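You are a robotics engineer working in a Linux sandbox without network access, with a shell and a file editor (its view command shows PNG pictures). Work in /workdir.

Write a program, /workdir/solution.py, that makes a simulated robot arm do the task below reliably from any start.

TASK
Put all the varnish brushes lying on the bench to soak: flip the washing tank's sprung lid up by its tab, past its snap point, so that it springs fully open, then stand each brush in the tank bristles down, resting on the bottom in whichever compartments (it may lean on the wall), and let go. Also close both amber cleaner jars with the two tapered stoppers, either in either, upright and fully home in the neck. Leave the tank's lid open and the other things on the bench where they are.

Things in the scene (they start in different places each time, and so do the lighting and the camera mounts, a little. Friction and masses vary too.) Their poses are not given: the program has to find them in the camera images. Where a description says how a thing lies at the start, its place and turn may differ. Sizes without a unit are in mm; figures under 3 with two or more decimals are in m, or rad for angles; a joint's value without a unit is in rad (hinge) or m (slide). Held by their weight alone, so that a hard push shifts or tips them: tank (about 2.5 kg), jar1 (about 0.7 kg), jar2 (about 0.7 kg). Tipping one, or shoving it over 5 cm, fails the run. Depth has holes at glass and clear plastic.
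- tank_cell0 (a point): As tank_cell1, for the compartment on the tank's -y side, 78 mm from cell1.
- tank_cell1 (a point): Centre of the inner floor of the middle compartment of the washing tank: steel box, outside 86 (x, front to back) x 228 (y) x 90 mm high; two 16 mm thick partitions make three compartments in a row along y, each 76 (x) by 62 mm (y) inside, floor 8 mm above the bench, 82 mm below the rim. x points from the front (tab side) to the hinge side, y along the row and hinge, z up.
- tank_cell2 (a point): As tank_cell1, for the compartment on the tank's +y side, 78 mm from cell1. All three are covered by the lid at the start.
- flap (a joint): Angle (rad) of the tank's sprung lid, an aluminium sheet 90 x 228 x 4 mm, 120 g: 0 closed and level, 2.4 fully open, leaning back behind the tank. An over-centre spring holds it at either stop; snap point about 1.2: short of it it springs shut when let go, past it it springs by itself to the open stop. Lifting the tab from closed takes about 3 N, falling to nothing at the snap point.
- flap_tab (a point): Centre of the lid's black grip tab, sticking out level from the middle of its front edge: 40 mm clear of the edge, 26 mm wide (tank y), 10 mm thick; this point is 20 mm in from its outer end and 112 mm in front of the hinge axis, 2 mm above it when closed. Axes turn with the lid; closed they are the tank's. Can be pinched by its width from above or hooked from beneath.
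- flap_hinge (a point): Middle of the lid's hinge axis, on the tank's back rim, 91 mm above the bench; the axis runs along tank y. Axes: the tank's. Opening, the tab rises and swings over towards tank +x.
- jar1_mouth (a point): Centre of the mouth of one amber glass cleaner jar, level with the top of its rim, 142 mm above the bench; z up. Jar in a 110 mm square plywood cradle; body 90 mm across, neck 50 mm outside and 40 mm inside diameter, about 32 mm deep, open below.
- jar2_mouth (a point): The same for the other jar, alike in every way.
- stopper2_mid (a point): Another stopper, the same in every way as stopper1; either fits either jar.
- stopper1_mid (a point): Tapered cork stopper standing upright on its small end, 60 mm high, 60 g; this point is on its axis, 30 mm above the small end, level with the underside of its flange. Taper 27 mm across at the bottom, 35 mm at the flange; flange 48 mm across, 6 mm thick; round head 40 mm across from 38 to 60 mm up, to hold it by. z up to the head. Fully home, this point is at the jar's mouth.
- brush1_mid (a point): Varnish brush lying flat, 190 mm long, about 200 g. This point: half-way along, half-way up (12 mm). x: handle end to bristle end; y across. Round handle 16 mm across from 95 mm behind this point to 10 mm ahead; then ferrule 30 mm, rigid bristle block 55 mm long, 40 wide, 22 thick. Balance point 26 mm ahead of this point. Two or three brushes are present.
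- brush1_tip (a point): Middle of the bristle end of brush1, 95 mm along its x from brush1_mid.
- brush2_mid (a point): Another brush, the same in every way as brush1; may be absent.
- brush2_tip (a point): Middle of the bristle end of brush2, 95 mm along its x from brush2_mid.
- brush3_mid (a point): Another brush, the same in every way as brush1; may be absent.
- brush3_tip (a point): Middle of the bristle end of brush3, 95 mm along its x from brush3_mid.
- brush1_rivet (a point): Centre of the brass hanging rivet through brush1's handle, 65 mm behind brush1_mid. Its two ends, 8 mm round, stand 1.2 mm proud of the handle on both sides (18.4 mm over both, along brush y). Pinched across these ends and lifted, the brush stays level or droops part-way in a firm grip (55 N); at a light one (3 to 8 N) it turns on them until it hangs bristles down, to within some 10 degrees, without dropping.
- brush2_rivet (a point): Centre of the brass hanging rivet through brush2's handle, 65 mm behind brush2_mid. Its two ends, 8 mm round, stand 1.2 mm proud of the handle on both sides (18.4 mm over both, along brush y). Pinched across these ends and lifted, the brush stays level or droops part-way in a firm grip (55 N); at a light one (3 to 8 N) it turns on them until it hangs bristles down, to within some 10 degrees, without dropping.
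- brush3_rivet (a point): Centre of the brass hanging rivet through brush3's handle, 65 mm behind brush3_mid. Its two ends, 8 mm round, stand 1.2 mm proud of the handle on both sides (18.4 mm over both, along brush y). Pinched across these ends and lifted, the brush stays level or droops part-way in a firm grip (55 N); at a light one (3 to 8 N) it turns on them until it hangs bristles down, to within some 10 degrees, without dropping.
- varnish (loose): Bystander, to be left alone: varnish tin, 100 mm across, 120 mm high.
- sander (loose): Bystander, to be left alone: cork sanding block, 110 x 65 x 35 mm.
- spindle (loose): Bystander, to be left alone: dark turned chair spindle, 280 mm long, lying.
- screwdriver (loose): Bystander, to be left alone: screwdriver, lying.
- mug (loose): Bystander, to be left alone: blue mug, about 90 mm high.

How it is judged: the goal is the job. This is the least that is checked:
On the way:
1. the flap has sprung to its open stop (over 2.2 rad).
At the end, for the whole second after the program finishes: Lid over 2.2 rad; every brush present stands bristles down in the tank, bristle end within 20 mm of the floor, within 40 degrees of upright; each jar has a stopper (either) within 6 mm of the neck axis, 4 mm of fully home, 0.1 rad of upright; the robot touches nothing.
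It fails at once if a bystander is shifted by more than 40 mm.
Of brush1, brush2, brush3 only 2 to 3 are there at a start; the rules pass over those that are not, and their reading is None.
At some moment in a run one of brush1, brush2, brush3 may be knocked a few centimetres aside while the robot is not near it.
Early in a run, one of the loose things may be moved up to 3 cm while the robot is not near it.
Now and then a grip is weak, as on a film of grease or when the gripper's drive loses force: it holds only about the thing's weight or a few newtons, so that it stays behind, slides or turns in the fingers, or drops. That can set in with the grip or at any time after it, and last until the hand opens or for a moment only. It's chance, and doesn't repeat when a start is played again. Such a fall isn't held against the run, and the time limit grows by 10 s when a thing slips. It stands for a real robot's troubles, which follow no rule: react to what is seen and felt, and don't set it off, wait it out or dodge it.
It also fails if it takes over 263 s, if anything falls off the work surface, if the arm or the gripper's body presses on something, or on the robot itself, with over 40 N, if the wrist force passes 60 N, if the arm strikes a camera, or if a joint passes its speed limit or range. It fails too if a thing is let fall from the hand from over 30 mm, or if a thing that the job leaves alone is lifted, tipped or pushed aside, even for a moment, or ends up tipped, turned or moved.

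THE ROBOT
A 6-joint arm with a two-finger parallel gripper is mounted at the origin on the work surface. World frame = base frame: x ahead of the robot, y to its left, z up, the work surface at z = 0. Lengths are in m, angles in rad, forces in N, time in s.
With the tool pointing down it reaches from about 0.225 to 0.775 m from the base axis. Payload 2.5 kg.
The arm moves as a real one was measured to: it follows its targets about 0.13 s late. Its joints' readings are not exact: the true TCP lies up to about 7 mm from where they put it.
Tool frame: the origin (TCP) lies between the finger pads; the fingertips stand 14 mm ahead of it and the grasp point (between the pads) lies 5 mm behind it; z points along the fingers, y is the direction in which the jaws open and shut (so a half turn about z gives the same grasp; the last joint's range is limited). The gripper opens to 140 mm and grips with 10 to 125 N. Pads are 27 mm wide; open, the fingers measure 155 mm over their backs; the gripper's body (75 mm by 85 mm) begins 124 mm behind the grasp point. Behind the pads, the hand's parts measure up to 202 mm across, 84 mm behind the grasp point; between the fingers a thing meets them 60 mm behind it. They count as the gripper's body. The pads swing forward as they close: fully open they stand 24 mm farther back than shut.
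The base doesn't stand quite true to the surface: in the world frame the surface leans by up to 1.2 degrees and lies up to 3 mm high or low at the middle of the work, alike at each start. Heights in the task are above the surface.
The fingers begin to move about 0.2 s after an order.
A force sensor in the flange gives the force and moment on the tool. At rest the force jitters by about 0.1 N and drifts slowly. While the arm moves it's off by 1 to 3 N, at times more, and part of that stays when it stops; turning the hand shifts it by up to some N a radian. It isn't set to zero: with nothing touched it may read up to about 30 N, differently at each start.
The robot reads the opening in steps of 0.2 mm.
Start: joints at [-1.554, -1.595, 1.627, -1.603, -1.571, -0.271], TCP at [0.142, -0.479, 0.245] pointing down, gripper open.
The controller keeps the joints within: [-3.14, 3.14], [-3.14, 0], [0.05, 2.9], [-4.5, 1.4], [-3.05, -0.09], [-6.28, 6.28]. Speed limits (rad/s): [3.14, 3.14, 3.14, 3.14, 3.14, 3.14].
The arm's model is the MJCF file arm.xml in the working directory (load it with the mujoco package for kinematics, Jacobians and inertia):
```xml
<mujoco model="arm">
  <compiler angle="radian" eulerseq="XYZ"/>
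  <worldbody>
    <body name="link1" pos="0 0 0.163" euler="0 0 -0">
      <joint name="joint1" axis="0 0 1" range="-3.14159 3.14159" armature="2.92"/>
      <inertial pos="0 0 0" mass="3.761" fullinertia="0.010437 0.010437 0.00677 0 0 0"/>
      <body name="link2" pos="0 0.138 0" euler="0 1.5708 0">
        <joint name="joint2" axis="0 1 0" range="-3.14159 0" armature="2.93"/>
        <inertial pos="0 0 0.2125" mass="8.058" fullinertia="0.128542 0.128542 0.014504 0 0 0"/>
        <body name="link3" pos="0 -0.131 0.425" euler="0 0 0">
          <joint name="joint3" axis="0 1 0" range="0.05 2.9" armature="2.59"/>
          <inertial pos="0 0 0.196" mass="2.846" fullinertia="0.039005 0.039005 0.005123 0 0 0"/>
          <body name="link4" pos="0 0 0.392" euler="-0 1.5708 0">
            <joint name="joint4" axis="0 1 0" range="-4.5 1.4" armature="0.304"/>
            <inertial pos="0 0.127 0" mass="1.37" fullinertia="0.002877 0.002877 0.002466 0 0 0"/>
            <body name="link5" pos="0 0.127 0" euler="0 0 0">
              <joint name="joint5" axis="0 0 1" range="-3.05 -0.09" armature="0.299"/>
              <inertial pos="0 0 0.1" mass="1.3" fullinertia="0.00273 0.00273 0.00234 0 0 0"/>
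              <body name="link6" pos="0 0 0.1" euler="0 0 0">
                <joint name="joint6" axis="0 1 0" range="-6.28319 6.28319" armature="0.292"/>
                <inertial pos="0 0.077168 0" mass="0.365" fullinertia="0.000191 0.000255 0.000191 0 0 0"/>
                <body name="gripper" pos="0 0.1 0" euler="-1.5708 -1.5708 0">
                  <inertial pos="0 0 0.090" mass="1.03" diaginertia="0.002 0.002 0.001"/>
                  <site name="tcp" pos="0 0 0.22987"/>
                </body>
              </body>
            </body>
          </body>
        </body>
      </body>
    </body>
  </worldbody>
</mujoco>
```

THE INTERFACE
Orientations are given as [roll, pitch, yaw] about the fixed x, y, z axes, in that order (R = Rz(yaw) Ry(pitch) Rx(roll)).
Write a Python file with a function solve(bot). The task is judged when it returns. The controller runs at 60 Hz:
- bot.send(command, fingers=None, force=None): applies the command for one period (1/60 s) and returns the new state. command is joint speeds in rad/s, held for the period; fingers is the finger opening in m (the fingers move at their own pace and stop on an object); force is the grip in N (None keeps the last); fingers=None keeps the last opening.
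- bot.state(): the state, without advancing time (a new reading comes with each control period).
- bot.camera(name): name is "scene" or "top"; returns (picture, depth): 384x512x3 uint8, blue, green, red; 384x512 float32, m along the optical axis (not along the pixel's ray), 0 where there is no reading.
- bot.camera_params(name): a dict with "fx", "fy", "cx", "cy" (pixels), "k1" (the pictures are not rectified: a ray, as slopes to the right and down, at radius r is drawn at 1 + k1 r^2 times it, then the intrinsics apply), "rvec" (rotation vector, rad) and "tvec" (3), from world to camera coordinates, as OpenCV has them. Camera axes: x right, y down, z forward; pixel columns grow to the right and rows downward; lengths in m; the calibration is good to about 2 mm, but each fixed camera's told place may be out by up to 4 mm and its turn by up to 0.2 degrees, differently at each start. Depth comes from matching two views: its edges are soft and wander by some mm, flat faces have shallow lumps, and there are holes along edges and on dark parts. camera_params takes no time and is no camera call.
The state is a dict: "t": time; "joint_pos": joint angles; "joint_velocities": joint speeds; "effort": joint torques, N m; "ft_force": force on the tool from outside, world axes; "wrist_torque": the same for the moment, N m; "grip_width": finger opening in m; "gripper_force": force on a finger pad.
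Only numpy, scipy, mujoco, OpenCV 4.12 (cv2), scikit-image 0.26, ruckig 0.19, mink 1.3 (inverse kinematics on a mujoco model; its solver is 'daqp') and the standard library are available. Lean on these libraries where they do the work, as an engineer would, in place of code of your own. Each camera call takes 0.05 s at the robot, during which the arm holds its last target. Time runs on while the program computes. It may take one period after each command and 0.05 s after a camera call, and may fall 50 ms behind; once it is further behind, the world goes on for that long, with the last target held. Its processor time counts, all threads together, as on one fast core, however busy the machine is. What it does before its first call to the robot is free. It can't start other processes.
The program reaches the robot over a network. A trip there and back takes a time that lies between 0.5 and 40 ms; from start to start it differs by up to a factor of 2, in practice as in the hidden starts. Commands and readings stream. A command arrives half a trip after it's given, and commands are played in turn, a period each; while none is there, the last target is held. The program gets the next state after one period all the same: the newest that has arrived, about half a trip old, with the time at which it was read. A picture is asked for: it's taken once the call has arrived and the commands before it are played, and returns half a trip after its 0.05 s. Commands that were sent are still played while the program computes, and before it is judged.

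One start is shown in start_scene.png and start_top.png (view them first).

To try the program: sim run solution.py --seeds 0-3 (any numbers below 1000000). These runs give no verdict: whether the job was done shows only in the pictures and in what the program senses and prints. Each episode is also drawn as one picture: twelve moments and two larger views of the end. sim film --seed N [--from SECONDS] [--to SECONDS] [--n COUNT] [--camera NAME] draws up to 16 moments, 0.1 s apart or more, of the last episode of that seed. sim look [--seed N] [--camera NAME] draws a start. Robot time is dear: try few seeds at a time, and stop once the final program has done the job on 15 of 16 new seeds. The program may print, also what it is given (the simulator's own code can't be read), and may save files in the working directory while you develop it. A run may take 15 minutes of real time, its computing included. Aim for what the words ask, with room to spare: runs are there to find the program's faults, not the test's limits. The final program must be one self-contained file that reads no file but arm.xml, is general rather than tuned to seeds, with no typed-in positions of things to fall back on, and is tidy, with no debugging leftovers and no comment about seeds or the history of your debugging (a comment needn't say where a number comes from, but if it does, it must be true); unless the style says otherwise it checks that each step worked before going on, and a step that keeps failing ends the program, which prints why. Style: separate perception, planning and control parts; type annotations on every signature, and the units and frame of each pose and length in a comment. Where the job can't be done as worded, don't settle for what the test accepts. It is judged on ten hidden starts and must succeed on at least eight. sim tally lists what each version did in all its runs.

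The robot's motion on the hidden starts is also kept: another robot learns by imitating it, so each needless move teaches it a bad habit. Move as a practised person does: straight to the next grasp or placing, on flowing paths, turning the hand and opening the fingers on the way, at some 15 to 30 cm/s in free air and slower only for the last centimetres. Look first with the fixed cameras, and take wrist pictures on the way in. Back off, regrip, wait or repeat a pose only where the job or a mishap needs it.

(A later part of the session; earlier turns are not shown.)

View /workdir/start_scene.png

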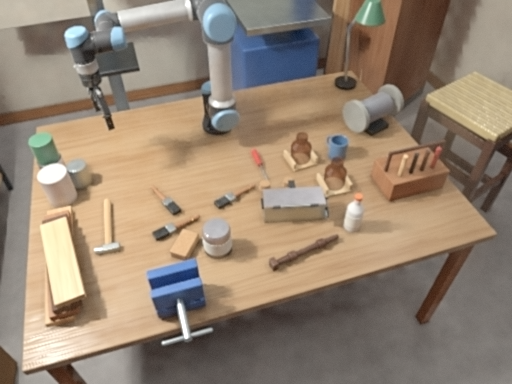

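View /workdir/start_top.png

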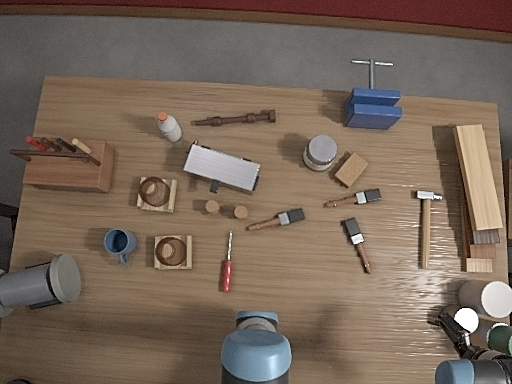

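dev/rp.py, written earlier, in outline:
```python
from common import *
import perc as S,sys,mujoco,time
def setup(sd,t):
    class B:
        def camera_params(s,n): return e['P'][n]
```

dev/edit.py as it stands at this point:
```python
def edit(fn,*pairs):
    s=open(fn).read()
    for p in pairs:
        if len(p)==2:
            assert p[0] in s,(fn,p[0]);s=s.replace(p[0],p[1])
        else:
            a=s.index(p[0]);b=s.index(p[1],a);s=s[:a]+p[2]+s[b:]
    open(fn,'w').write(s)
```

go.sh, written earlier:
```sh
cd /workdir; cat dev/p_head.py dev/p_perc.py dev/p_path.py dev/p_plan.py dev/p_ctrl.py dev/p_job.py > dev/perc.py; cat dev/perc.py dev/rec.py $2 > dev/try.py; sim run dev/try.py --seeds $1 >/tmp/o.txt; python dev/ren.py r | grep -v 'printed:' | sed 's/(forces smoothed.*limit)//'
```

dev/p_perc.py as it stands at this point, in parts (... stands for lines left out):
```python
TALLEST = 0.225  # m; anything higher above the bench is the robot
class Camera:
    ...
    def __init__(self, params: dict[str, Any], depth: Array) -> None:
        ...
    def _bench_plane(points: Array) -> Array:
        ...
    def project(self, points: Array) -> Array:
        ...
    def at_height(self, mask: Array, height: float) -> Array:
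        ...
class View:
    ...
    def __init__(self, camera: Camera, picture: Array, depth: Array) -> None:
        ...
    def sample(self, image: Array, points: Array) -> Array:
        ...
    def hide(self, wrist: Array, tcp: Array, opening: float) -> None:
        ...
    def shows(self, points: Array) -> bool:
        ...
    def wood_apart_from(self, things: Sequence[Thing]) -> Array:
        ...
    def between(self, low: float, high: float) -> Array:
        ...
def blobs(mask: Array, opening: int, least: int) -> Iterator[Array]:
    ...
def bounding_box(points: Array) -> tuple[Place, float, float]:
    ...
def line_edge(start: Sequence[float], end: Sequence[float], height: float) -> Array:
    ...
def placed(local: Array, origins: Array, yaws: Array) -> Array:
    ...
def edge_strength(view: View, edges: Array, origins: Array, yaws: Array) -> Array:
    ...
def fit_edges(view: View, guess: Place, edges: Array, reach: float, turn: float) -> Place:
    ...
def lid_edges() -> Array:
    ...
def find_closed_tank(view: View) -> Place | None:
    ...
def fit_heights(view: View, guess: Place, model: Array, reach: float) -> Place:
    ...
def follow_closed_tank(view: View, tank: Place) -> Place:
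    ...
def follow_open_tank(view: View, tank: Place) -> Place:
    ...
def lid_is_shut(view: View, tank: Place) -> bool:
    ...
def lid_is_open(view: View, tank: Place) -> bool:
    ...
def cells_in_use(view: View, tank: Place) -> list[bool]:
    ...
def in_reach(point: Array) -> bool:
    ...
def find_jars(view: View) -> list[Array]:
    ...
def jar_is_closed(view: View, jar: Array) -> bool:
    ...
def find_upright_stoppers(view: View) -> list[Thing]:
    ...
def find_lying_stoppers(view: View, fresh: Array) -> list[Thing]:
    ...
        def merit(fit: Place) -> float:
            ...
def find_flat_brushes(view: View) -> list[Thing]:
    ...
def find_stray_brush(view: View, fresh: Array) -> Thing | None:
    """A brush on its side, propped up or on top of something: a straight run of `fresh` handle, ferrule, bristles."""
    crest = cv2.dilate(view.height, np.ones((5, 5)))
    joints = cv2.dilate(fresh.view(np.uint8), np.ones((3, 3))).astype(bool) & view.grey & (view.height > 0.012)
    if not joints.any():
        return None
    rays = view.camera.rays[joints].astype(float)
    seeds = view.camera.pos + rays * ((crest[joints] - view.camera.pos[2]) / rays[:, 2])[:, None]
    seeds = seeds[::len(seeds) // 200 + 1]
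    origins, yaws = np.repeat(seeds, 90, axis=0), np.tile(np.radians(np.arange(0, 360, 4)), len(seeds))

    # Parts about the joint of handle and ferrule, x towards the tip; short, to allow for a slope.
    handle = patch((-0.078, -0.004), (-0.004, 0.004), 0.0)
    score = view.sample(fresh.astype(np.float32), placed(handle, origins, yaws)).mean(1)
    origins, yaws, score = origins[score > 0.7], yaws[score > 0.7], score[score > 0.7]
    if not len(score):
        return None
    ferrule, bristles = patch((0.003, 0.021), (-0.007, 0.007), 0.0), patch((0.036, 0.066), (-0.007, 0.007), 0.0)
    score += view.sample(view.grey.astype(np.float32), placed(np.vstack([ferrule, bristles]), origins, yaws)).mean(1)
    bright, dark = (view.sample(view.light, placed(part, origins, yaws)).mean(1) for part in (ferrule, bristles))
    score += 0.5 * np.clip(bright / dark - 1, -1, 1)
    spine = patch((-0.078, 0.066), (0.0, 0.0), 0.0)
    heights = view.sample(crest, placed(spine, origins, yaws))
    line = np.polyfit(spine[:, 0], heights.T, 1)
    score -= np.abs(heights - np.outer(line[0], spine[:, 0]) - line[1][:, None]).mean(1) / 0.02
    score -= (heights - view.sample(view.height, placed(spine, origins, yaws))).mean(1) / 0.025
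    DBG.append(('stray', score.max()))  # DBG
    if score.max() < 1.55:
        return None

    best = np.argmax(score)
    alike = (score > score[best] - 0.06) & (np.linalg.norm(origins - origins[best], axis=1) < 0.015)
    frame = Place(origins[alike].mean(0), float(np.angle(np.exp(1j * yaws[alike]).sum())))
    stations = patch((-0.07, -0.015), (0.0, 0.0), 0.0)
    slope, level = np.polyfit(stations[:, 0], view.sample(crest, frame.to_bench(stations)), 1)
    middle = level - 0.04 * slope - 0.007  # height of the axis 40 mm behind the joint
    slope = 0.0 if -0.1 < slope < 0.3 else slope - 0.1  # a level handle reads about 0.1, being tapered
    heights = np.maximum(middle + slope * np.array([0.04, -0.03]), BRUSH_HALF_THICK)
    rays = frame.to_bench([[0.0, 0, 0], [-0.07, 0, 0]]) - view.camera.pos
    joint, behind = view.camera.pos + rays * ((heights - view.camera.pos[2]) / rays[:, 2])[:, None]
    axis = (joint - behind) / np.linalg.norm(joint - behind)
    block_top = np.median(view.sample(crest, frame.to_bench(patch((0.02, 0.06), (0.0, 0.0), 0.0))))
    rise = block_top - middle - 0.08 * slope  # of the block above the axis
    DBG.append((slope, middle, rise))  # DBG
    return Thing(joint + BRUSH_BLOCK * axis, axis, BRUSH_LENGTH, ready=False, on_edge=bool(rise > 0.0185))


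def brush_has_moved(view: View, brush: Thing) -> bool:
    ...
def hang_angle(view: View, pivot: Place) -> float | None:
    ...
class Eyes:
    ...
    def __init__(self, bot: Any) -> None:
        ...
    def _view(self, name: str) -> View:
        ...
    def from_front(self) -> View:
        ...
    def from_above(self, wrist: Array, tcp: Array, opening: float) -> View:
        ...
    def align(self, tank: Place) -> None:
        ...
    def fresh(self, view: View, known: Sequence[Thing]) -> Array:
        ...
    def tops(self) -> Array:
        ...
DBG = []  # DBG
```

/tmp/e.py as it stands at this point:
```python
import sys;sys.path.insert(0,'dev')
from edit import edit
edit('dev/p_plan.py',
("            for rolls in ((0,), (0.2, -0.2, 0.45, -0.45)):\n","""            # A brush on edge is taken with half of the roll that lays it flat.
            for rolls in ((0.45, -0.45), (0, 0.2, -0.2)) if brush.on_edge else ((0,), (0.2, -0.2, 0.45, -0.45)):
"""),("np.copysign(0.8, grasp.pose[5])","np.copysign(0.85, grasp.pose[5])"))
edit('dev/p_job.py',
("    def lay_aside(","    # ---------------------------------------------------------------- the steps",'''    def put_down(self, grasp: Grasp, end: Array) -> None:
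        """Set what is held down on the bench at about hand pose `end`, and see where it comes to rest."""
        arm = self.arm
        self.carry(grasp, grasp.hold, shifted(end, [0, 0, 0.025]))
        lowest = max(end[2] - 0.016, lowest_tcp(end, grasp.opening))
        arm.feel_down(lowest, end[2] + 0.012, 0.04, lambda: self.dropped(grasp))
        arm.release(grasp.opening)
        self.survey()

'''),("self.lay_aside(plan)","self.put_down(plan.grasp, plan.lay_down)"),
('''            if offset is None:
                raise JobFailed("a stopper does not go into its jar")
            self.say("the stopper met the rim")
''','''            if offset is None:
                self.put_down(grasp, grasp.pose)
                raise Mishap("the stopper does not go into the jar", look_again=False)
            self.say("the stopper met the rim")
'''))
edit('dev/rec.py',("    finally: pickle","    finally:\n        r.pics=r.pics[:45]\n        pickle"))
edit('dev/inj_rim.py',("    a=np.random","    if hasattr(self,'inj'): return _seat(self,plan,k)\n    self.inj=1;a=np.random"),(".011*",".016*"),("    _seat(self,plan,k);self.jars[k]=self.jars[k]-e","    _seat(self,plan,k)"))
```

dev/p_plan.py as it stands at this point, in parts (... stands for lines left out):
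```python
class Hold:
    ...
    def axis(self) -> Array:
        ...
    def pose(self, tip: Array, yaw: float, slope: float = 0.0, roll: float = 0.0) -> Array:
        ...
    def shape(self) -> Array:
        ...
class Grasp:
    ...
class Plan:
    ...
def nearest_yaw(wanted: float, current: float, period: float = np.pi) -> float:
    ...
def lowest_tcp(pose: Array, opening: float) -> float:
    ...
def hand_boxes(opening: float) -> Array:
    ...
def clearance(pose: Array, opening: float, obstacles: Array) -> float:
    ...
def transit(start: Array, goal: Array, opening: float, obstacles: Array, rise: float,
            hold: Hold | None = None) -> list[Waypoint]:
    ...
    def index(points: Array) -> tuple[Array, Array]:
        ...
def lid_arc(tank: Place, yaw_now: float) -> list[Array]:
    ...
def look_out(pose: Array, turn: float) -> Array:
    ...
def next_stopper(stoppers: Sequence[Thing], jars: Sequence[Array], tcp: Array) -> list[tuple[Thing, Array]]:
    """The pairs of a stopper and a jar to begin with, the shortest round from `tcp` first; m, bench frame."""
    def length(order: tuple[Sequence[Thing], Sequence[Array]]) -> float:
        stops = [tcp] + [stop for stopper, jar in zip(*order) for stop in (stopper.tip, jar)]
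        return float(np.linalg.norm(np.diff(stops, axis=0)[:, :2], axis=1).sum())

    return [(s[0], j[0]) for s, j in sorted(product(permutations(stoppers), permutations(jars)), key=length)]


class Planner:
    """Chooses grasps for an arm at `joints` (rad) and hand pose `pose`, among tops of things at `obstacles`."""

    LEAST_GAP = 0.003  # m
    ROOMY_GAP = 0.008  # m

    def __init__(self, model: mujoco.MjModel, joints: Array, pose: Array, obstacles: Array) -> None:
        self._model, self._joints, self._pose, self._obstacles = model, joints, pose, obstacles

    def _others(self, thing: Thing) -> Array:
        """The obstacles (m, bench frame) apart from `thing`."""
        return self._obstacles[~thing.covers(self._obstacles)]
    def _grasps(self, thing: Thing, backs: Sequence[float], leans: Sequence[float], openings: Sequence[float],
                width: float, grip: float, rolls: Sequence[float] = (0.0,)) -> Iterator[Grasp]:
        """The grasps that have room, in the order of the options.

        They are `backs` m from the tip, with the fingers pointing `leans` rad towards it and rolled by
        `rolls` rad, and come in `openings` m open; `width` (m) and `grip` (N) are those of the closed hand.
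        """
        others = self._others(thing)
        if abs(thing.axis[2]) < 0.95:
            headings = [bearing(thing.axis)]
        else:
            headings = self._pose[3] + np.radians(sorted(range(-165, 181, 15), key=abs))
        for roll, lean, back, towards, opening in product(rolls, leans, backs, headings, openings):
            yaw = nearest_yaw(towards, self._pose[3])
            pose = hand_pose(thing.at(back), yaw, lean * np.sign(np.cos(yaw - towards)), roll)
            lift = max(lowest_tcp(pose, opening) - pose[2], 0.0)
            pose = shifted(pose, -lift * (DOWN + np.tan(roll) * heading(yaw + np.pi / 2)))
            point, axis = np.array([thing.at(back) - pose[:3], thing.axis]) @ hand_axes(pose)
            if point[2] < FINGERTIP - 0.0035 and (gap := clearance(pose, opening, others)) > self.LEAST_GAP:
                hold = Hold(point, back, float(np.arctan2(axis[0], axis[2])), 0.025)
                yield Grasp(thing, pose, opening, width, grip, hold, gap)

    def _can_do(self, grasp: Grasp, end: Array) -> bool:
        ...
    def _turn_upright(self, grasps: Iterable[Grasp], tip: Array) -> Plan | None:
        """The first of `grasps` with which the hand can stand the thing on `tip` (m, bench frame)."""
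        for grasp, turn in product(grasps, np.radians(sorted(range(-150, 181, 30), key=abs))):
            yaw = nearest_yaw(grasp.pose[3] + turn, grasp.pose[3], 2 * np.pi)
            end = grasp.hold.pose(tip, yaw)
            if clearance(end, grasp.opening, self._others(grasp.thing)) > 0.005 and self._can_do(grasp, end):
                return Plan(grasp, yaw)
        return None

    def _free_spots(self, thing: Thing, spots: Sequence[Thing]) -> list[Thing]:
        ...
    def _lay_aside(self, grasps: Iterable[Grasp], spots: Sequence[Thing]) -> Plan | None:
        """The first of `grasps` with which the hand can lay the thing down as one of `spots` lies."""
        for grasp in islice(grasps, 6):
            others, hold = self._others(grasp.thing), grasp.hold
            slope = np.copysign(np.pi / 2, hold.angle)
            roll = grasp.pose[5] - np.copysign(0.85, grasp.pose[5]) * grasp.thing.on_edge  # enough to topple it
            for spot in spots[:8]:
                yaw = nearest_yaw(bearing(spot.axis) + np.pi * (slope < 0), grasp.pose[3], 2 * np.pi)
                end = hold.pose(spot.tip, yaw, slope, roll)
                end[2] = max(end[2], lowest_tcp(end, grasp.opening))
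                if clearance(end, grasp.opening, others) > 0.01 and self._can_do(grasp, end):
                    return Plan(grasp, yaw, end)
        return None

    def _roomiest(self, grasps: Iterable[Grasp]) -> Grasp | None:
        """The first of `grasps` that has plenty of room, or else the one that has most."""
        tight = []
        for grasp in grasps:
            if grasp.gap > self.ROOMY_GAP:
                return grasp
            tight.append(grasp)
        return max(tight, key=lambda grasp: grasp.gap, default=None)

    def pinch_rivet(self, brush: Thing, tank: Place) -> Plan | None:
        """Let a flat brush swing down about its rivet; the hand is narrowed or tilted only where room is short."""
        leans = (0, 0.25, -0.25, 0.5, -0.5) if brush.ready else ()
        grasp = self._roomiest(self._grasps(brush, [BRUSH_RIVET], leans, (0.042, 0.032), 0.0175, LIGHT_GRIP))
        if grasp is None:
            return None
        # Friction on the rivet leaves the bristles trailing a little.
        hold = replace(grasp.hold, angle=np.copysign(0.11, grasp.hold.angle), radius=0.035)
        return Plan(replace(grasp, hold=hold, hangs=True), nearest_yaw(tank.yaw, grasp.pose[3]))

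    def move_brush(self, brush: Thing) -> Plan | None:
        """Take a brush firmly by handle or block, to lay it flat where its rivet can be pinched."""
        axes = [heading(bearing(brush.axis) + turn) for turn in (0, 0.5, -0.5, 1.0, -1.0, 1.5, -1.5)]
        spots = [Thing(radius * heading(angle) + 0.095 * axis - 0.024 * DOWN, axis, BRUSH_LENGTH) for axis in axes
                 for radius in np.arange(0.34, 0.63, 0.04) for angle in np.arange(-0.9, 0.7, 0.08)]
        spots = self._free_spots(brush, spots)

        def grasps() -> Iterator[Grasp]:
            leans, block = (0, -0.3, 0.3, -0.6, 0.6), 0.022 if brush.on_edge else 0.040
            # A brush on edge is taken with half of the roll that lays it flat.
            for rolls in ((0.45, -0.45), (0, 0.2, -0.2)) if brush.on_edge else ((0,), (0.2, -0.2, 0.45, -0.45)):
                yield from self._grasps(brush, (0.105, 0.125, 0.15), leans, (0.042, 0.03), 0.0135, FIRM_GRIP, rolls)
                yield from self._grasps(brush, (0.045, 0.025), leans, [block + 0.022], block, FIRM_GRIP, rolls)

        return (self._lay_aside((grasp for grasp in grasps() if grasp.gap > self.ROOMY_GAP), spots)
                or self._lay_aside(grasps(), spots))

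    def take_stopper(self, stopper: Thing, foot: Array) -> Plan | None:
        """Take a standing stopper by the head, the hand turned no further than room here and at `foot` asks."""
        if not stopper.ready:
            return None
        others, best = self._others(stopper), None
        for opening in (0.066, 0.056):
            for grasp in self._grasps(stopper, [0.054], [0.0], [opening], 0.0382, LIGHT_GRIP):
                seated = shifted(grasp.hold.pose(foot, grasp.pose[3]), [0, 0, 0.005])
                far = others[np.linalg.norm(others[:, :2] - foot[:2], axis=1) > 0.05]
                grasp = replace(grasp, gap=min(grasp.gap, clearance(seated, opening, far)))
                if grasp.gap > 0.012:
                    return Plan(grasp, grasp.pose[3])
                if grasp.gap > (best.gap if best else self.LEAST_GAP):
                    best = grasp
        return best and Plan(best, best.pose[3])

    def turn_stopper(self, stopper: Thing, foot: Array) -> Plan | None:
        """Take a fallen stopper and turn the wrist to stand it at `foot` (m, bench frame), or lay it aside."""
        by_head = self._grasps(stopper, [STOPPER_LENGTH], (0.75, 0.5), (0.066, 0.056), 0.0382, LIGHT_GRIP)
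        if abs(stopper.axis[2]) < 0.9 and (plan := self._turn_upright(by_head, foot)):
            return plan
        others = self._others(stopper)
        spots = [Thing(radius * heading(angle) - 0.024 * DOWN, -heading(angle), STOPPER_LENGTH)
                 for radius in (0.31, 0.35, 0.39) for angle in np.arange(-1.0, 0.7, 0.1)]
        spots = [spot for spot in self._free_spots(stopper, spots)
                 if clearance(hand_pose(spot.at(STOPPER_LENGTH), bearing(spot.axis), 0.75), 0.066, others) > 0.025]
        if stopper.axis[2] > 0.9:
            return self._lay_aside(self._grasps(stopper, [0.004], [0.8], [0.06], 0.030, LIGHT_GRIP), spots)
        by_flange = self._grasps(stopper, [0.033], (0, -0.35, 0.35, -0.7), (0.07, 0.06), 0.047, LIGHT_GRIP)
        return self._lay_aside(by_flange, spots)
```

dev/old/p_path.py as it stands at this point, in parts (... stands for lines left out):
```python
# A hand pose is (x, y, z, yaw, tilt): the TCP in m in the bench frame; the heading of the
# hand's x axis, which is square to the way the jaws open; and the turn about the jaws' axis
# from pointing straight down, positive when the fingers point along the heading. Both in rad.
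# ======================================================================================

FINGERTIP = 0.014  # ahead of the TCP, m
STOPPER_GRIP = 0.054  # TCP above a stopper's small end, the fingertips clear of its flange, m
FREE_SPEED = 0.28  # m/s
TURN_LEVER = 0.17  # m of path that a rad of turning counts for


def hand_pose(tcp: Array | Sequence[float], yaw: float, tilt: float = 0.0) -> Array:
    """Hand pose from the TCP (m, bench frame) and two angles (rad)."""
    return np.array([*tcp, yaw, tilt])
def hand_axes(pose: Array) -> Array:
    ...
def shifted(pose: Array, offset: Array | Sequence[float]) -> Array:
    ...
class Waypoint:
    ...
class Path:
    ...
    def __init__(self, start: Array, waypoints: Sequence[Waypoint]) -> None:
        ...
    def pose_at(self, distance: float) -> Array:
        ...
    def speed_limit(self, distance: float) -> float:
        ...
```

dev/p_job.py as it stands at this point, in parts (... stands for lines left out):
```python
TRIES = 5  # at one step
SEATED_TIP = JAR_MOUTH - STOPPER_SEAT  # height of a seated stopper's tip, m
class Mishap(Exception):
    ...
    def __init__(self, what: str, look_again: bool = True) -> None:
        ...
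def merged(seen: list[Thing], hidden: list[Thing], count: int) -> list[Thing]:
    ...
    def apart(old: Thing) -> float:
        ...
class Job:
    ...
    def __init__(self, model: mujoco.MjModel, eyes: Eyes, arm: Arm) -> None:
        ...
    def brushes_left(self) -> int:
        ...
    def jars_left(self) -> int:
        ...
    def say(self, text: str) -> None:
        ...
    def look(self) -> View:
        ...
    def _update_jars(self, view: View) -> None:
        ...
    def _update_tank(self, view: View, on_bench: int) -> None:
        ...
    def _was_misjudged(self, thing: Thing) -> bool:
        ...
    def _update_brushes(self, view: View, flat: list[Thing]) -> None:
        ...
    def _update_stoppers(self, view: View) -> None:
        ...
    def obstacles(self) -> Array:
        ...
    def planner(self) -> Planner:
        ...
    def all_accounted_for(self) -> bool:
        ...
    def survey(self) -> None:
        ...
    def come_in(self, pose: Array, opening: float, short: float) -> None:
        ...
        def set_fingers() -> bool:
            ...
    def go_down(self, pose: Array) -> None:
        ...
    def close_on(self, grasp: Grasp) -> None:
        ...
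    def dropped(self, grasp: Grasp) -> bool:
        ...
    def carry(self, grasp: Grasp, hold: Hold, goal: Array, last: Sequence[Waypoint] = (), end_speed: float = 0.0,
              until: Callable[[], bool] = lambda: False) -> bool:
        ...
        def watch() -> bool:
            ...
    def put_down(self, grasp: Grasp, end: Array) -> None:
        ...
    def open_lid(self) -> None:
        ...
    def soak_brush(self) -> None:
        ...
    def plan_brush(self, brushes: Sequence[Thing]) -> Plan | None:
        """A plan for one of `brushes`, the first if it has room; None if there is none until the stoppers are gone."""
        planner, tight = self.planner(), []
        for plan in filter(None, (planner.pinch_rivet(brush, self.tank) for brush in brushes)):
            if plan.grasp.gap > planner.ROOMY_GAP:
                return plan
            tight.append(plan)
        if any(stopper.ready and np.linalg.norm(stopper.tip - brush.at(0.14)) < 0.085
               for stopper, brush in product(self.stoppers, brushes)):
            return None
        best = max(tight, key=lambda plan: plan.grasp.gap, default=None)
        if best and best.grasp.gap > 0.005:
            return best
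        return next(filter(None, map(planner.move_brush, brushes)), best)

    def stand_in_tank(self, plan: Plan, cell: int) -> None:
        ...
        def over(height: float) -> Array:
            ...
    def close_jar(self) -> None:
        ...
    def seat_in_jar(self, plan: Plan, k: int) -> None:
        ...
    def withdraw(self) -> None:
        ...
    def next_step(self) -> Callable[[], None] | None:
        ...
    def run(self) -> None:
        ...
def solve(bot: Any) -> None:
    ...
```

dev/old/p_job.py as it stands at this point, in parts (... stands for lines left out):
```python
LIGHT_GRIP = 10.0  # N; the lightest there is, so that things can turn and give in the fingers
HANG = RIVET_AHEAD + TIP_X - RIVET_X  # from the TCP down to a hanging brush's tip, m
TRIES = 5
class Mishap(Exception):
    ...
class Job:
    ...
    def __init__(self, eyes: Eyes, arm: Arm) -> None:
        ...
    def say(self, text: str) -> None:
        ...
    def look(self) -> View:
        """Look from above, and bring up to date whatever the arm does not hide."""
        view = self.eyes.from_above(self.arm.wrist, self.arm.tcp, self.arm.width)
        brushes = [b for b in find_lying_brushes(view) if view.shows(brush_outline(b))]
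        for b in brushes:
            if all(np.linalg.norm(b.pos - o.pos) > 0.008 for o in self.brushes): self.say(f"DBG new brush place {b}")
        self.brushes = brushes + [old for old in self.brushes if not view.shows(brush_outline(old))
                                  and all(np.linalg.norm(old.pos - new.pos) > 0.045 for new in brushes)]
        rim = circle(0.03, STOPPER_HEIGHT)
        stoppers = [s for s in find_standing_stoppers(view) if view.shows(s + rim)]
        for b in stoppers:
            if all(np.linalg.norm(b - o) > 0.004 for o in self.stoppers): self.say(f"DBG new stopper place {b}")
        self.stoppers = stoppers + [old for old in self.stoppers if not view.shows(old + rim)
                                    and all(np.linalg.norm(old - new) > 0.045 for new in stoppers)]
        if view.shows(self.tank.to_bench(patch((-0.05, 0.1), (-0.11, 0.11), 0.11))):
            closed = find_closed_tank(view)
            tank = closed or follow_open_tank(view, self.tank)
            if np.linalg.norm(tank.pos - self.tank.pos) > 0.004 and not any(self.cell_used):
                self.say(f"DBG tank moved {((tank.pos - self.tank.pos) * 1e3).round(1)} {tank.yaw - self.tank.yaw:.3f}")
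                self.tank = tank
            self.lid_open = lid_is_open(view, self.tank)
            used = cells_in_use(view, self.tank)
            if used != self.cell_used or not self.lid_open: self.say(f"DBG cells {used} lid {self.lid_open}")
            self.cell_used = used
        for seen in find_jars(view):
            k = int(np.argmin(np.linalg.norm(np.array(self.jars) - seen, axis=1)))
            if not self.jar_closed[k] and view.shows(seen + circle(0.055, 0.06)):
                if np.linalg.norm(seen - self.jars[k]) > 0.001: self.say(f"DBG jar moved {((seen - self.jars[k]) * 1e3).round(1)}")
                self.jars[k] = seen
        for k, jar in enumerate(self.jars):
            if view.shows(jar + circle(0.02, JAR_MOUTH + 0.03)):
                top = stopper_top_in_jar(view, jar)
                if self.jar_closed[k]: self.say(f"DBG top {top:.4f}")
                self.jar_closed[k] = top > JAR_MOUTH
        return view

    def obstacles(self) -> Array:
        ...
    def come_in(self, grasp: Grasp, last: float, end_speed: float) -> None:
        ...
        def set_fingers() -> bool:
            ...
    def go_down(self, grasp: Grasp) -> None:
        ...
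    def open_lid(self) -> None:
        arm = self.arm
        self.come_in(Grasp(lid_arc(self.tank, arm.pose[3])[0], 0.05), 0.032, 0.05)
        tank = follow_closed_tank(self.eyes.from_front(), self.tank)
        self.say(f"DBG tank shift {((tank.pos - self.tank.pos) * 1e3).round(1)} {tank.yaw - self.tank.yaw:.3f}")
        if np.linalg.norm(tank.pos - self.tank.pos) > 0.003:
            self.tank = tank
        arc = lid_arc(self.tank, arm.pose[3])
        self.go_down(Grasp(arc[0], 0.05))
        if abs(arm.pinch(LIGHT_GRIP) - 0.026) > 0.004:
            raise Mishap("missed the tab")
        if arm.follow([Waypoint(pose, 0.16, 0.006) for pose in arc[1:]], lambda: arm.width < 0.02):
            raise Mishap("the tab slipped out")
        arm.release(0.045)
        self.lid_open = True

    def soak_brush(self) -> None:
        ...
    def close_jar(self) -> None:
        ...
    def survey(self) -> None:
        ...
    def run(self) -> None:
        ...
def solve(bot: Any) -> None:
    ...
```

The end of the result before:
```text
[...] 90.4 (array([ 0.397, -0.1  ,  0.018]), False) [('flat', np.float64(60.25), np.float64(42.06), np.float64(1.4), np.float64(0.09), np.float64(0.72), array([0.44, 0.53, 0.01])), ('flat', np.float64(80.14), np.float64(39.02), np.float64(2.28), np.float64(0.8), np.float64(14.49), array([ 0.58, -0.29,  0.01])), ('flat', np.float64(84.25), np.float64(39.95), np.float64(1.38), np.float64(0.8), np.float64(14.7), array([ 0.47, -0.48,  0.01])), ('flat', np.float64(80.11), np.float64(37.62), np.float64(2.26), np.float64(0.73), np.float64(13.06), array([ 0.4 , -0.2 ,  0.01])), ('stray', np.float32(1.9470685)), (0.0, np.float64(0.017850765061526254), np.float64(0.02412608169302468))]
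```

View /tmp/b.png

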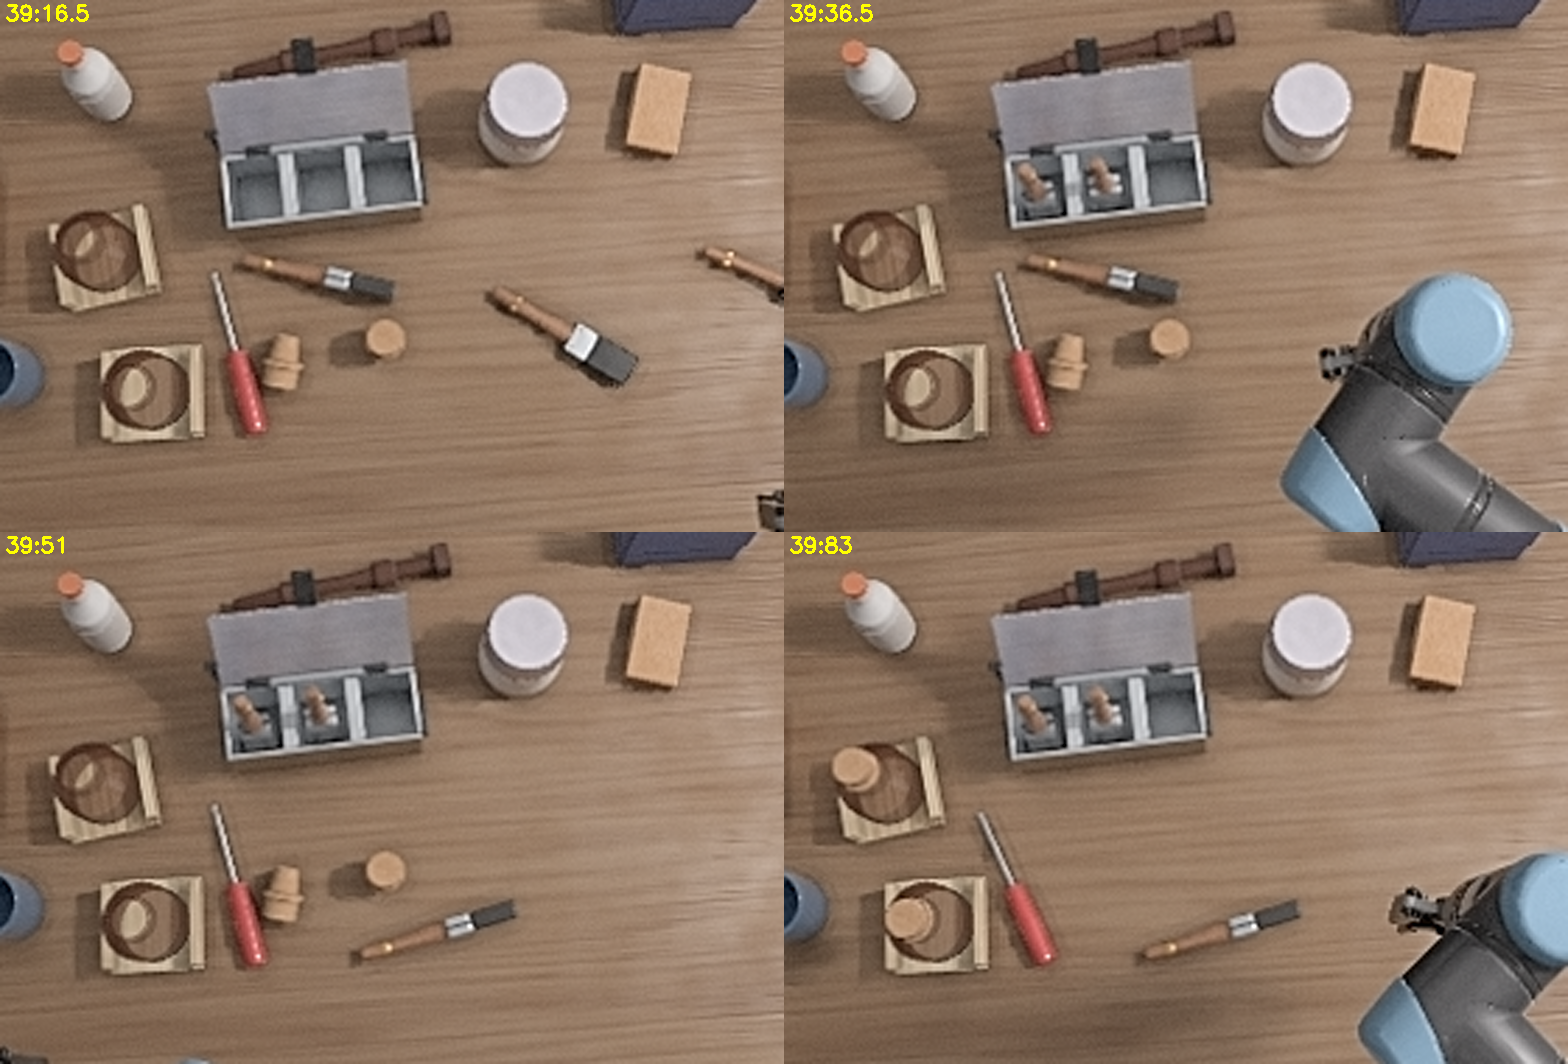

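```bash
cd /workdir && python - <<'E'
import sys;sys.path.insert(0,'dev')
from rp import *
T=[]
for t in (83.3,83.5,88.95,89.1):
    ey,v,tk,J,P,obs=setup(39,t);f=ey.fresh(v,[]);im=v.colour.astype(np.uint8).copy();im[v.hidden]//=2;im[f]=(0,255,0);h=cv2.applyColorMap(np.clip(v.height/.05*255,0,255).astype(np.uint8),cv2.COLORMAP_TURBO)
    T.append(cv2.resize(np.vstack([im[200:310,190:340],h[200:310,190:340]]),None,fx=2.8,fy=2.8,interpolation=0))
cv2.imwrite('/tmp/b.png',np.hstack(T))
E
```

View /tmp/b.png

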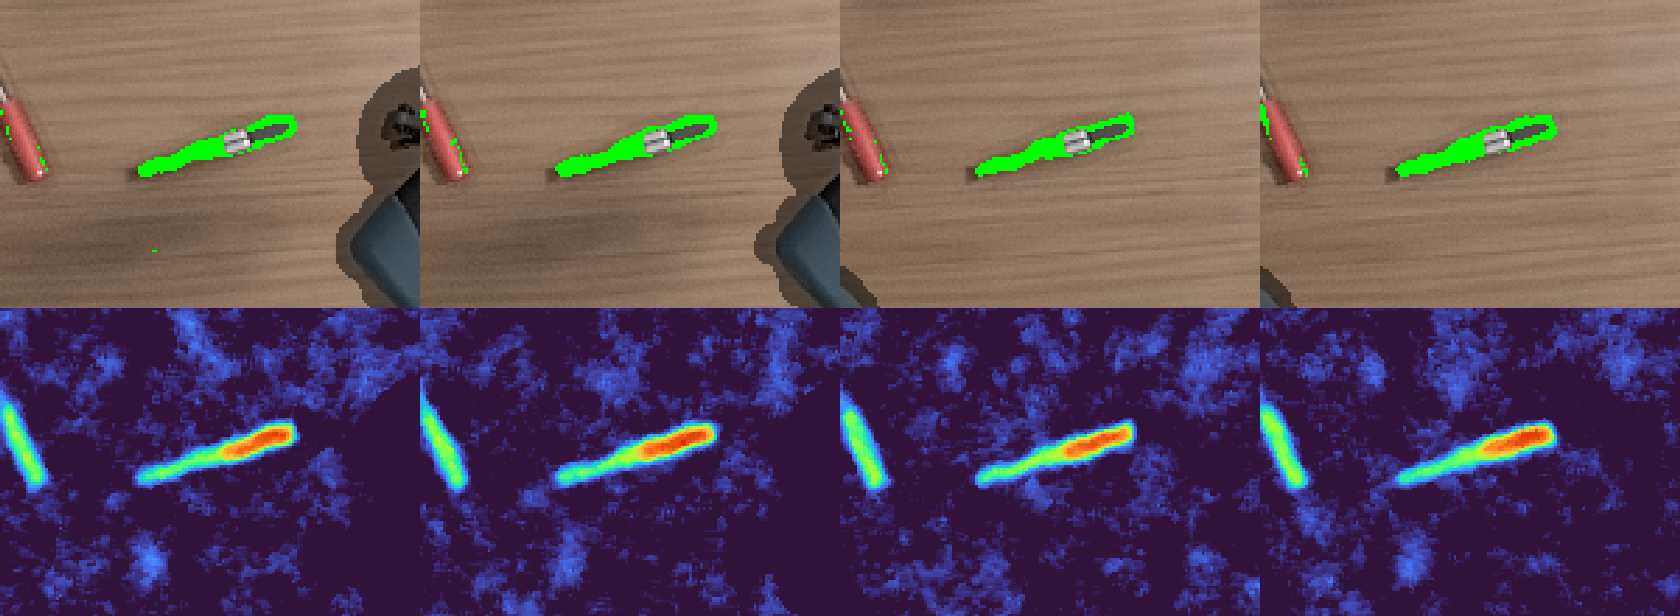

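```bash
cd /workdir && cat > /tmp/e.py <<'E'
import sys;sys.path.insert(0,'dev')
from edit import edit
edit('dev/p_perc.py',
("    joints = cv2.dilate(fresh.view(np.uint8), np.ones((3, 3))).astype(bool) & view.grey & (view.height > 0.012)\n",
"""    solid = cv2.morphologyEx(fresh.view(np.uint8), cv2.MORPH_OPEN, np.ones((3, 3)))
    joints = cv2.dilate(solid, np.ones((5, 5))).astype(bool) & view.grey & (view.height > 0.012)
"""),("""    seeds = view.camera.pos + rays * ((crest[joints] - view.camera.pos[2]) / rays[:, 2])[:, None]
    seeds = seeds[::len(seeds) // 200 + 1]
    origins, yaws = np.repeat(seeds, 90, axis=0), np.tile(np.radians(np.arange(0, 360, 4)), len(seeds))
""","""    starts = view.camera.pos + rays * ((crest[joints] - view.camera.pos[2]) / rays[:, 2])[:, None]
    starts = starts[::len(starts) // 350 + 1]
    origins, yaws = np.repeat(starts, 90, axis=0), np.tile(np.radians(np.arange(0, 360, 4)), len(starts))
"""),("    DBG.append(('stray', score.max()))","    DBG.append(('stray', score.max(), joints.sum()))"))
edit('dev/p_plan.py',("            leans, block =","        return (self._lay_aside((grasp for",'''            """Rolled only where room is short. A brush on edge is best turned over by its block's flat sides."""
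            thickness = 0.022 if brush.on_edge else 0.040
            parts = [((0.105, 0.125, 0.15), (0.042, 0.03), 0.0135), ((0.045, 0.025), [thickness + 0.022], thickness)]
            for rolls, (backs, openings, width) in product(([0], (0.2, -0.2, 0.45, -0.45)),
                                                           parts[::-1] if brush.on_edge else parts):
                yield from self._grasps(brush, backs, (0, -0.3, 0.3, -0.6, 0.6), openings, width, FIRM_GRIP, rolls)

'''))
E
python /tmp/e.py; cat dev/p_head.py dev/p_perc.py dev/p_path.py dev/p_plan.py dev/p_ctrl.py dev/p_job.py > dev/perc.py; python - <<'E'
import sys;sys.path.insert(0,'dev')
from rp import *
e=pickle.load(open('data/r039.pkl','rb'))
for n,s,p in e['pics']:
    if n=='top' and s['t']>14:
        ey,v,tk,J,P,obs=setup(39,s['t']+.001);B=S.find_flat_brushes(v);f=ey.fresh(v,B);S.DBG.clear();t=time.time();st=S.find_stray_brush(v,f);print(round(s['t'],1),st and (st.tip,v.shows(st.outline())),[x[1:] for x in S.DBG if x[0]=='stray'],round(time.time()-t,2))
E
```

```text
14.7 (array([0.513, 0.036, 0.018]), True) [(np.float32(2.0340362), np.int64(241))] 0.09
16.3 (array([0.513, 0.036, 0.018]), True) [(np.float32(2.044627), np.int64(127))] 0.03
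16.8 (array([0.512, 0.037, 0.017]), True) [(np.float32(1.9874554), np.int64(160))] 0.05
16.9 (array([0.512, 0.037, 0.019]), True) [(np.float32(2.119297), np.int64(145))] 0.03
19.9 (array([0.515, 0.036, 0.017]), True) [(np.float32(2.0157008), np.int64(237))] 0.09
25.6 None [(np.float32(1.0518827), np.int64(211))] 0.06
29.2 (array([0.512, 0.037, 0.019]), True) [(np.float32(1.9637116), np.int64(259))] 0.08
34.1 None [(np.float32(0.8092296), np.int64(169))] 0.04
36.3 (array([0.513, 0.039, 0.017]), True) [(np.float32(2.0305414), np.int64(398))] 0.04
36.8 (array([0.512, 0.035, 0.019]), True) [(np.float32(2.0295706), np.int64(398))] 0.05
36.9 (array([0.512, 0.035, 0.019]), True) [(np.float32(2.0200405), np.int64(366))] 0.04
40.1 None [(np.float32(0.7813674), np.int64(329))] 0.1
45.5 (array([ 0.402, -0.101,  0.018]), True) [(np.float32(2.0074155), np.int64(420))] 0.04
47.0 (array([ 0.401, -0.102,  0.021]), True) [(np.float32(2.0347788), np.int64(266))] 0.05
50.4 (array([ 0.403, -0.1  ,  0.018]), True) [(np.float32(2.0534823), np.int64(393))] 0.04
50.8 (array([ 0.405, -0.104,  0.017]), True) [(np.float32(1.9180386), np.int64(350))] 0.03
51.0 (array([ 0.402, -0.101,  0.017]), True) [(np.float32(1.9370081), np.int64(381))] 0.04
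53.7 (array([ 0.405, -0.104,  0.017]), True) [(np.float32(1.9406419), np.int64(388))] 0.04
56.6 None [(np.float32(0.8654229), np.int64(306))] 0.06
60.6 (array([ 0.405, -0.101,  0.018]), True) [(np.float32(1.9636179), np.int64(328))] 0.07
64.0 (array([ 0.403, -0.1  ,  0.019]), True) [(np.float32(2.0703747), np.int64(421))] 0.04
70.4 (array([ 0.402, -0.103,  0.017]), True) [(np.float32(2.0378983), np.int64(291))] 0.06
70.9 (array([ 0.403, -0.1  ,  0.018]), True) [(np.float32(2.0394943), np.int64(270))] 0.06
71.1 (array([ 0.402, -0.102,  0.017]), True) [(np.float32(2.0311816), np.int64(306))] 0.06
74.0 None [(np.float32(1.0894556), np.int64(408))] 0.04
79.5 (array([ 0.402, -0.101,  0.019]), True) [(np.float32(1.9723332), np.int64(418))] 0.04
81.8 None [(np.float32(1.0485817), np.int64(326))] 0.06
83.2 (array([ 0.403, -0.1  ,  0.016]), True) [(np.float32(2.0423708), np.int64(356))] 0.03
83.4 (array([ 0.404, -0.103,  0.019]), True) [(np.float32(1.9606123), np.int64(394))] 0.04
84.7 (array([ 0.405, -0.1  ,  0.018]), True) [(np.float32(1.9565067), np.int64(266))] 0.06
85.5 (array([ 0.403, -0.1  ,  0.018]), True) [(np.float32(2.0109918), np.int64(467))] 0.05
88.9 (array([ 0.403, -0.1  ,  0.019]), True) [(np.float32(2.030217), np.int64(348))] 0.07
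89.0 (array([ 0.402, -0.104,  0.017]), True) [(np.float32(1.9916825), np.int64(369))] 0.05
90.4 (array([ 0.402, -0.104,  0.019]), False) [(np.float32(1.9922862), np.int64(419))] 0.04
```

```bash
cd /workdir && cat > /tmp/e.py <<'E'
import sys;sys.path.insert(0,'dev')
from edit import edit
edit('dev/p_plan.py',
("    LEAST_GAP = 0.003  # m\n    ROOMY_GAP = 0.008  # m\n\n",""),("self.LEAST_GAP","LEAST_GAP"),("self.ROOMY_GAP","ROOMY_GAP"),
("class Planner:",'''def roomy_first(grasps: Iterable[Grasp], enough: float = ROOMY_GAP) -> Iterator[Grasp]:
    """Those of `grasps` with a gap of `enough` m in their own order, then the tight ones, the least tight first."""
    tight = []
    for grasp in grasps:
        if grasp.gap > enough:
            yield grasp
        elif grasp.gap > LEAST_GAP:
            tight.append(grasp)
    yield from sorted(tight, key=lambda grasp: -grasp.gap)


class Planner:'''),
("    def _roomiest(","    def pinch_rivet(",""),
("        grasp = self._roomiest(self._grasps(brush, [BRUSH_RIVET], leans, (0.042, 0.032), 0.0175, LIGHT_GRIP))\n",
 "        grasps = self._grasps(brush, [BRUSH_RIVET], leans, (0.042, 0.032), RIVET_WIDTH, LIGHT_GRIP)\n        grasp = next(roomy_first(grasps), None)\n"),
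("        return (self._lay_aside((grasp for","    def turn_stopper(",'''        return self._lay_aside(grasps(), spots)

    def take_stopper(self, stopper: Thing, foot: Array) -> Plan | None:
        """Take a standing stopper by the head, the hand turned no further than room here and at `foot` asks.

        `foot` (m, bench frame) is where its tip is to go.
        """
        others = self._others(stopper)
        beside_jar = others[np.linalg.norm(others[:, :2] - foot[:2], axis=1) > 0.05]

        def grasps() -> Iterator[Grasp]:
            """With the lesser of the gaps at the two ends."""
            for opening in (0.066, 0.056):
                for grasp in self._grasps(stopper, [0.054], [0.0], [opening], HEAD_WIDTH, LIGHT_GRIP):
                    seated = shifted(grasp.hold.pose(foot, grasp.pose[3]), [0, 0, 0.005])
                    yield replace(grasp, gap=min(grasp.gap, clearance(seated, opening, beside_jar)))

        best = next(roomy_first(grasps(), 0.012), None) if stopper.ready else None
        return best and Plan(best, best.pose[3])

'''),
("islice(grasps, 6)","islice(roomy_first(grasps), 6)"),("in product(grasps, np.radians","in product(roomy_first(grasps), np.radians"),
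("(0.066, 0.056), 0.0382,","(0.066, 0.056), HEAD_WIDTH,"),("0.0135), ((0.045","HANDLE_WIDTH), ((0.045"),("(0.07, 0.06), 0.047,","(0.07, 0.06), FLANGE_WIDTH,"),
("            if point[2] < FINGERTIP - 0.0035 and (gap := clearance(pose, opening, others)) > LEAST_GAP:\n","            if point[2] < FINGERTIP - 0.0035:\n"),
("hold, gap)","hold, clearance(pose, opening, others))"),('"""The grasps that have room, in the order of the options.','"""The grasps that reach `thing` without touching the bench, in the order of the options.'))
edit('dev/p_path.py',("FREE_SPEED = ","""# The gap between the pads, as the robot reads it, when they hold each part; m.
RIVET_WIDTH = 0.0175
HANDLE_WIDTH = 0.0135
HEAD_WIDTH = 0.0382
FLANGE_WIDTH = 0.047
TAB_WIDTH = 0.026
LEAST_GAP = 0.003  # between the hand and other things, m
ROOMY_GAP = 0.008  # m
FREE_SPEED = """))
edit('dev/p_job.py',("planner.ROOMY_GAP","ROOMY_GAP"),("- 0.026) >","- TAB_WIDTH) >"))
E
python /tmp/e.py; cat dev/p_head.py dev/p_perc.py dev/p_path.py dev/p_plan.py dev/p_ctrl.py dev/p_job.py > dev/perc.py; python dev/nom.py;  bash dev/go.sh 39,35,42,43 dev/inj_drop.py 2>&1 | grep -v "new stopper" | cut -c1-200 | awk '!/stray/ || !(p~/stray/){print} {p=$0}'
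```

```text
22 [('brush', array([ 0.508, -0.164]), (0.014, np.float64(-0.25), 0.042), False)]
28 [('brush', array([ 0.606, -0.3  ]), None, True)]
45 [('brush', array([ 0.5  , -0.253]), None, True)]
57 [('brush', array([ 0.498, -0.186]), (0.008, np.float64(0.0), 0.032), False)]
77 [('brush', array([ 0.451, -0.118]), (0.003, np.float64(0.5), 0.032), False)]
80 [('brush', array([ 0.54 , -0.249]), (0.01, np.float64(0.25), 0.032), False)]
83 [('brush', array([ 0.567, -0.193]), (0.007, np.float64(-0.5), 0.032), False)]
92 [('brush', array([ 0.644, -0.1  ]), (0.006, np.float64(-0.25), 0.032), False)]
93 [('brush', array([ 0.614, -0.334]), (0.01, np.float64(-0.25), 0.042), False)]
[ 0  0 58 42] [0.    0.    0.003 0.006 0.007 0.008 0.008 0.008 0.009 0.009 0.01  0.01  0.01  0.011 0.011]
[ 0.   72.46 30.32  1.38  0.59  9.34] [99.   93.12 41.94  2.49  0.87 16.8 ]
[]
seed 39: ran (75.08 s, 1.85 s of it while the program computed)
  peaks : {'wrist_N': 8.57, 'joint_speed': 0.36}
      9.9 s: DBG pinch 0.0175 want 0.0175 gap 0.029 tilt 0.00 open 0.042
    INJECT drop b 11.9
     12.9 s: it slipped out of the fingers
     14.7 s: DBG stray Thing(tip=array([0.57591883, 0.08325305, 0.01780696]), axis=array([ 0.2419219 , -0.97029573,  0.        ]), length=0.19, ready=False, on_edge=True)
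     16.2 s: DBG a brush has moved
     16.2 s: DBG stray Thing(tip=array([0.57523773, 0.08212171, 0.0179862 ]), axis=array([ 0.2419219 , -0.97029573,  0.        ]), length=0.19, ready=False, on_edge=True)
     19.6 s: DBG pinch 0.0175 want 0.0175 gap 0.050 tilt 0.00 open 0.042
     23.4 s: DBG angle 0.018 hold -0.11
     24.8 s: DBG floor True 1.7 w 0.0175
     28.6 s: DBG stray Thing(tip=array([0.57328767, 0.08206296, 0.01923936]), axis=array([ 0.2419219 , -0.97029573,  0.        ]), length=0.19, ready=False, on_edge=True)
     28.9 s: DBG pinch 0.0175 want 0.0175 gap 0.050 tilt 0.00 open 0.042
     31.9 s: DBG angle -0.073 hold -0.11
     33.5 s: DBG floor True 0.3 w 0.0175
     36.8 s: DBG pinch 0.0382 want 0.0382 gap 0.031 tilt 0.00 open 0.066
    INJECT drop s 38.7
     39.5 s: it slipped out of the fingers
     42.3 s: DBG stray Thing(tip=array([0.57763645, 0.08145417, 0.01807916]), axis=array([ 0.26443011, -0.96440485,  0.        ]), length=0.19, ready=False, on_edge=True)
     45.6 s: DBG pinch 0.0382 want 0.0382 gap 0.021 tilt 0.00 open 0.066
     49.2 s: DBG home True -0.2 w 0.0382 gave [ 0.2 -0.8]
     53.5 s: DBG pinch 0.0130 want 0.0135 gap 0.009 tilt 0.00 open 0.042
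     54.5 s: it slipped out of the fingers
     56.1 s: DBG stray Thing(tip=array([0.58595803, 0.08344834, 0.01888172]), axis=array([ 0.30901699, -0.95105652,  0.        ]), length=0.19, ready=False, on_edge=True)
     59.6 s: DBG pinch 0.0133 want 0.0135 gap 0.014 tilt 0.30 open 0.042
     65.5 s: DBG a brush has moved
     68.3 s: DBG pinch 0.0175 want 0.0175 gap 0.050 tilt 0.00 open 0.042
     71.0 s: DBG angle -0.116 hold 0.11
     72.7 s: DBG floor True -0.0 w 0.0175
     73.6 s: done: lid open, 3 brushes in the tank, both jars closed
seed 35: ran (50.53 s, 0.38 s of it while the program computed)
  peaks : {'wrist_N': 8.18, 'joint_speed': 0.44}
     10.2 s: DBG pinch 0.0175 want 0.0175 gap 0.019 tilt 0.00 open 0.042
    INJECT drop b 12.2
     13.2 s: it slipped out of the fingers
     14.9 s: DBG a brush has moved
     18.2 s: DBG pinch 0.0175 want 0.0175 gap 0.042 tilt 0.00 open 0.042
     22.3 s: DBG angle -0.126 hold 0.11
     24.1 s: DBG floor True -0.9 w 0.0175
     27.6 s: DBG pinch 0.0382 want 0.0382 gap 0.028 tilt 0.00 open 0.066
    INJECT drop s 29.3
     30.1 s: it slipped out of the fingers
     36.0 s: DBG pinch 0.0382 want 0.0382 gap 0.025 tilt 0.00 open 0.066
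     39.7 s: DBG home True -0.5 w 0.0382 gave [-0.  0.]
     43.6 s: DBG pinch 0.0175 want 0.0175 gap 0.030 tilt 0.00 open 0.042
     46.4 s: DBG angle -0.136 hold 0.11
     48.2 s: DBG floor True -0.3 w 0.0175
     49.1 s: done: lid open, 2 brushes in the tank, both jars closed
seed 42: ran (56.56 s, 0.47 s of it while the program computed)
  peaks : {'wrist_N': 11.25, 'joint_speed': 0.4}
     10.7 s: DBG pinch 0.0175 want 0.0175 gap 0.050 tilt 0.00 open 0.042
    INJECT drop b 13.1
     14.2 s: it slipped out of the fingers
     15.7 s: DBG a brush has moved
     18.6 s: DBG pinch 0.0175 want 0.0175 gap 0.045 tilt 0.00 open 0.042
     21.6 s: DBG angle -0.058 hold 0.11
     23.2 s: DBG floor True -0.5 w 0.0175
     27.4 s: DBG pinch 0.0130 want 0.0135 gap 0.023 tilt 0.00 open 0.042
     32.6 s: DBG a brush has moved
     35.8 s: DBG pinch 0.0175 want 0.0175 gap 0.049 tilt 0.00 open 0.042
     39.0 s: DBG angle 0.093 hold -0.11
     40.5 s: DBG floor True 4.3 w 0.0175
     43.8 s: DBG pinch 0.0382 want 0.0382 gap 0.030 tilt 0.00 open 0.066
    INJECT drop s 45.7
     46.5 s: it slipped out of the fingers
     50.6 s: DBG pinch 0.0382 want 0.0382 gap 0.030 tilt 0.00 open 0.066
     54.2 s: DBG home True -0.5 w 0.0382 gave [-0.  0.]
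     55.1 s: done: lid open, 2 brushes in the tank, both jars closed
seed 43: ran (56.49 s, 12.15 s of it while the program computed)
  peaks : {'wrist_N': 8.68, 'joint_speed': 0.39}
      9.6 s: DBG pinch 0.0175 want 0.0175 gap 0.050 tilt 0.00 open 0.042
    INJECT drop b 11.5
     12.6 s: it slipped out of the fingers
     14.3 s: DBG a brush has moved
     17.4 s: DBG pinch 0.0172 want 0.0175 gap 0.008 tilt 0.25 open 0.032
     20.4 s: DBG angle 0.006 hold 0.11
     21.9 s: DBG floor True 0.3 w 0.0172
     25.7 s: DBG pinch 0.0175 want 0.0175 gap 0.009 tilt 0.00 open 0.042
     28.4 s: DBG angle 0.034 hold 0.11
     29.9 s: DBG floor True 0.1 w 0.0175
     33.4 s: DBG pinch 0.0382 want 0.0382 gap 0.029 tilt 0.00 open 0.066
    INJECT drop s 35.1
     36.2 s: it slipped out of the fingers
     38.5 s: there is no room to take a stopper
     43.0 s: there is no room to take a stopper
     47.5 s: there is no room to take a stopper
     51.6 s: there is no room to take a stopper
    Gave up: there is no room to take a stopper
seed 35 drawn, picture: /workdir/pics/film_195_35.png
seed 39 drawn, picture: /workdir/pics/film_195_39.png
seed 42 drawn, picture: /workdir/pics/film_195_42.png
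seed 43 drawn, picture: /workdir/pics/film_195_43.png
4 run
```

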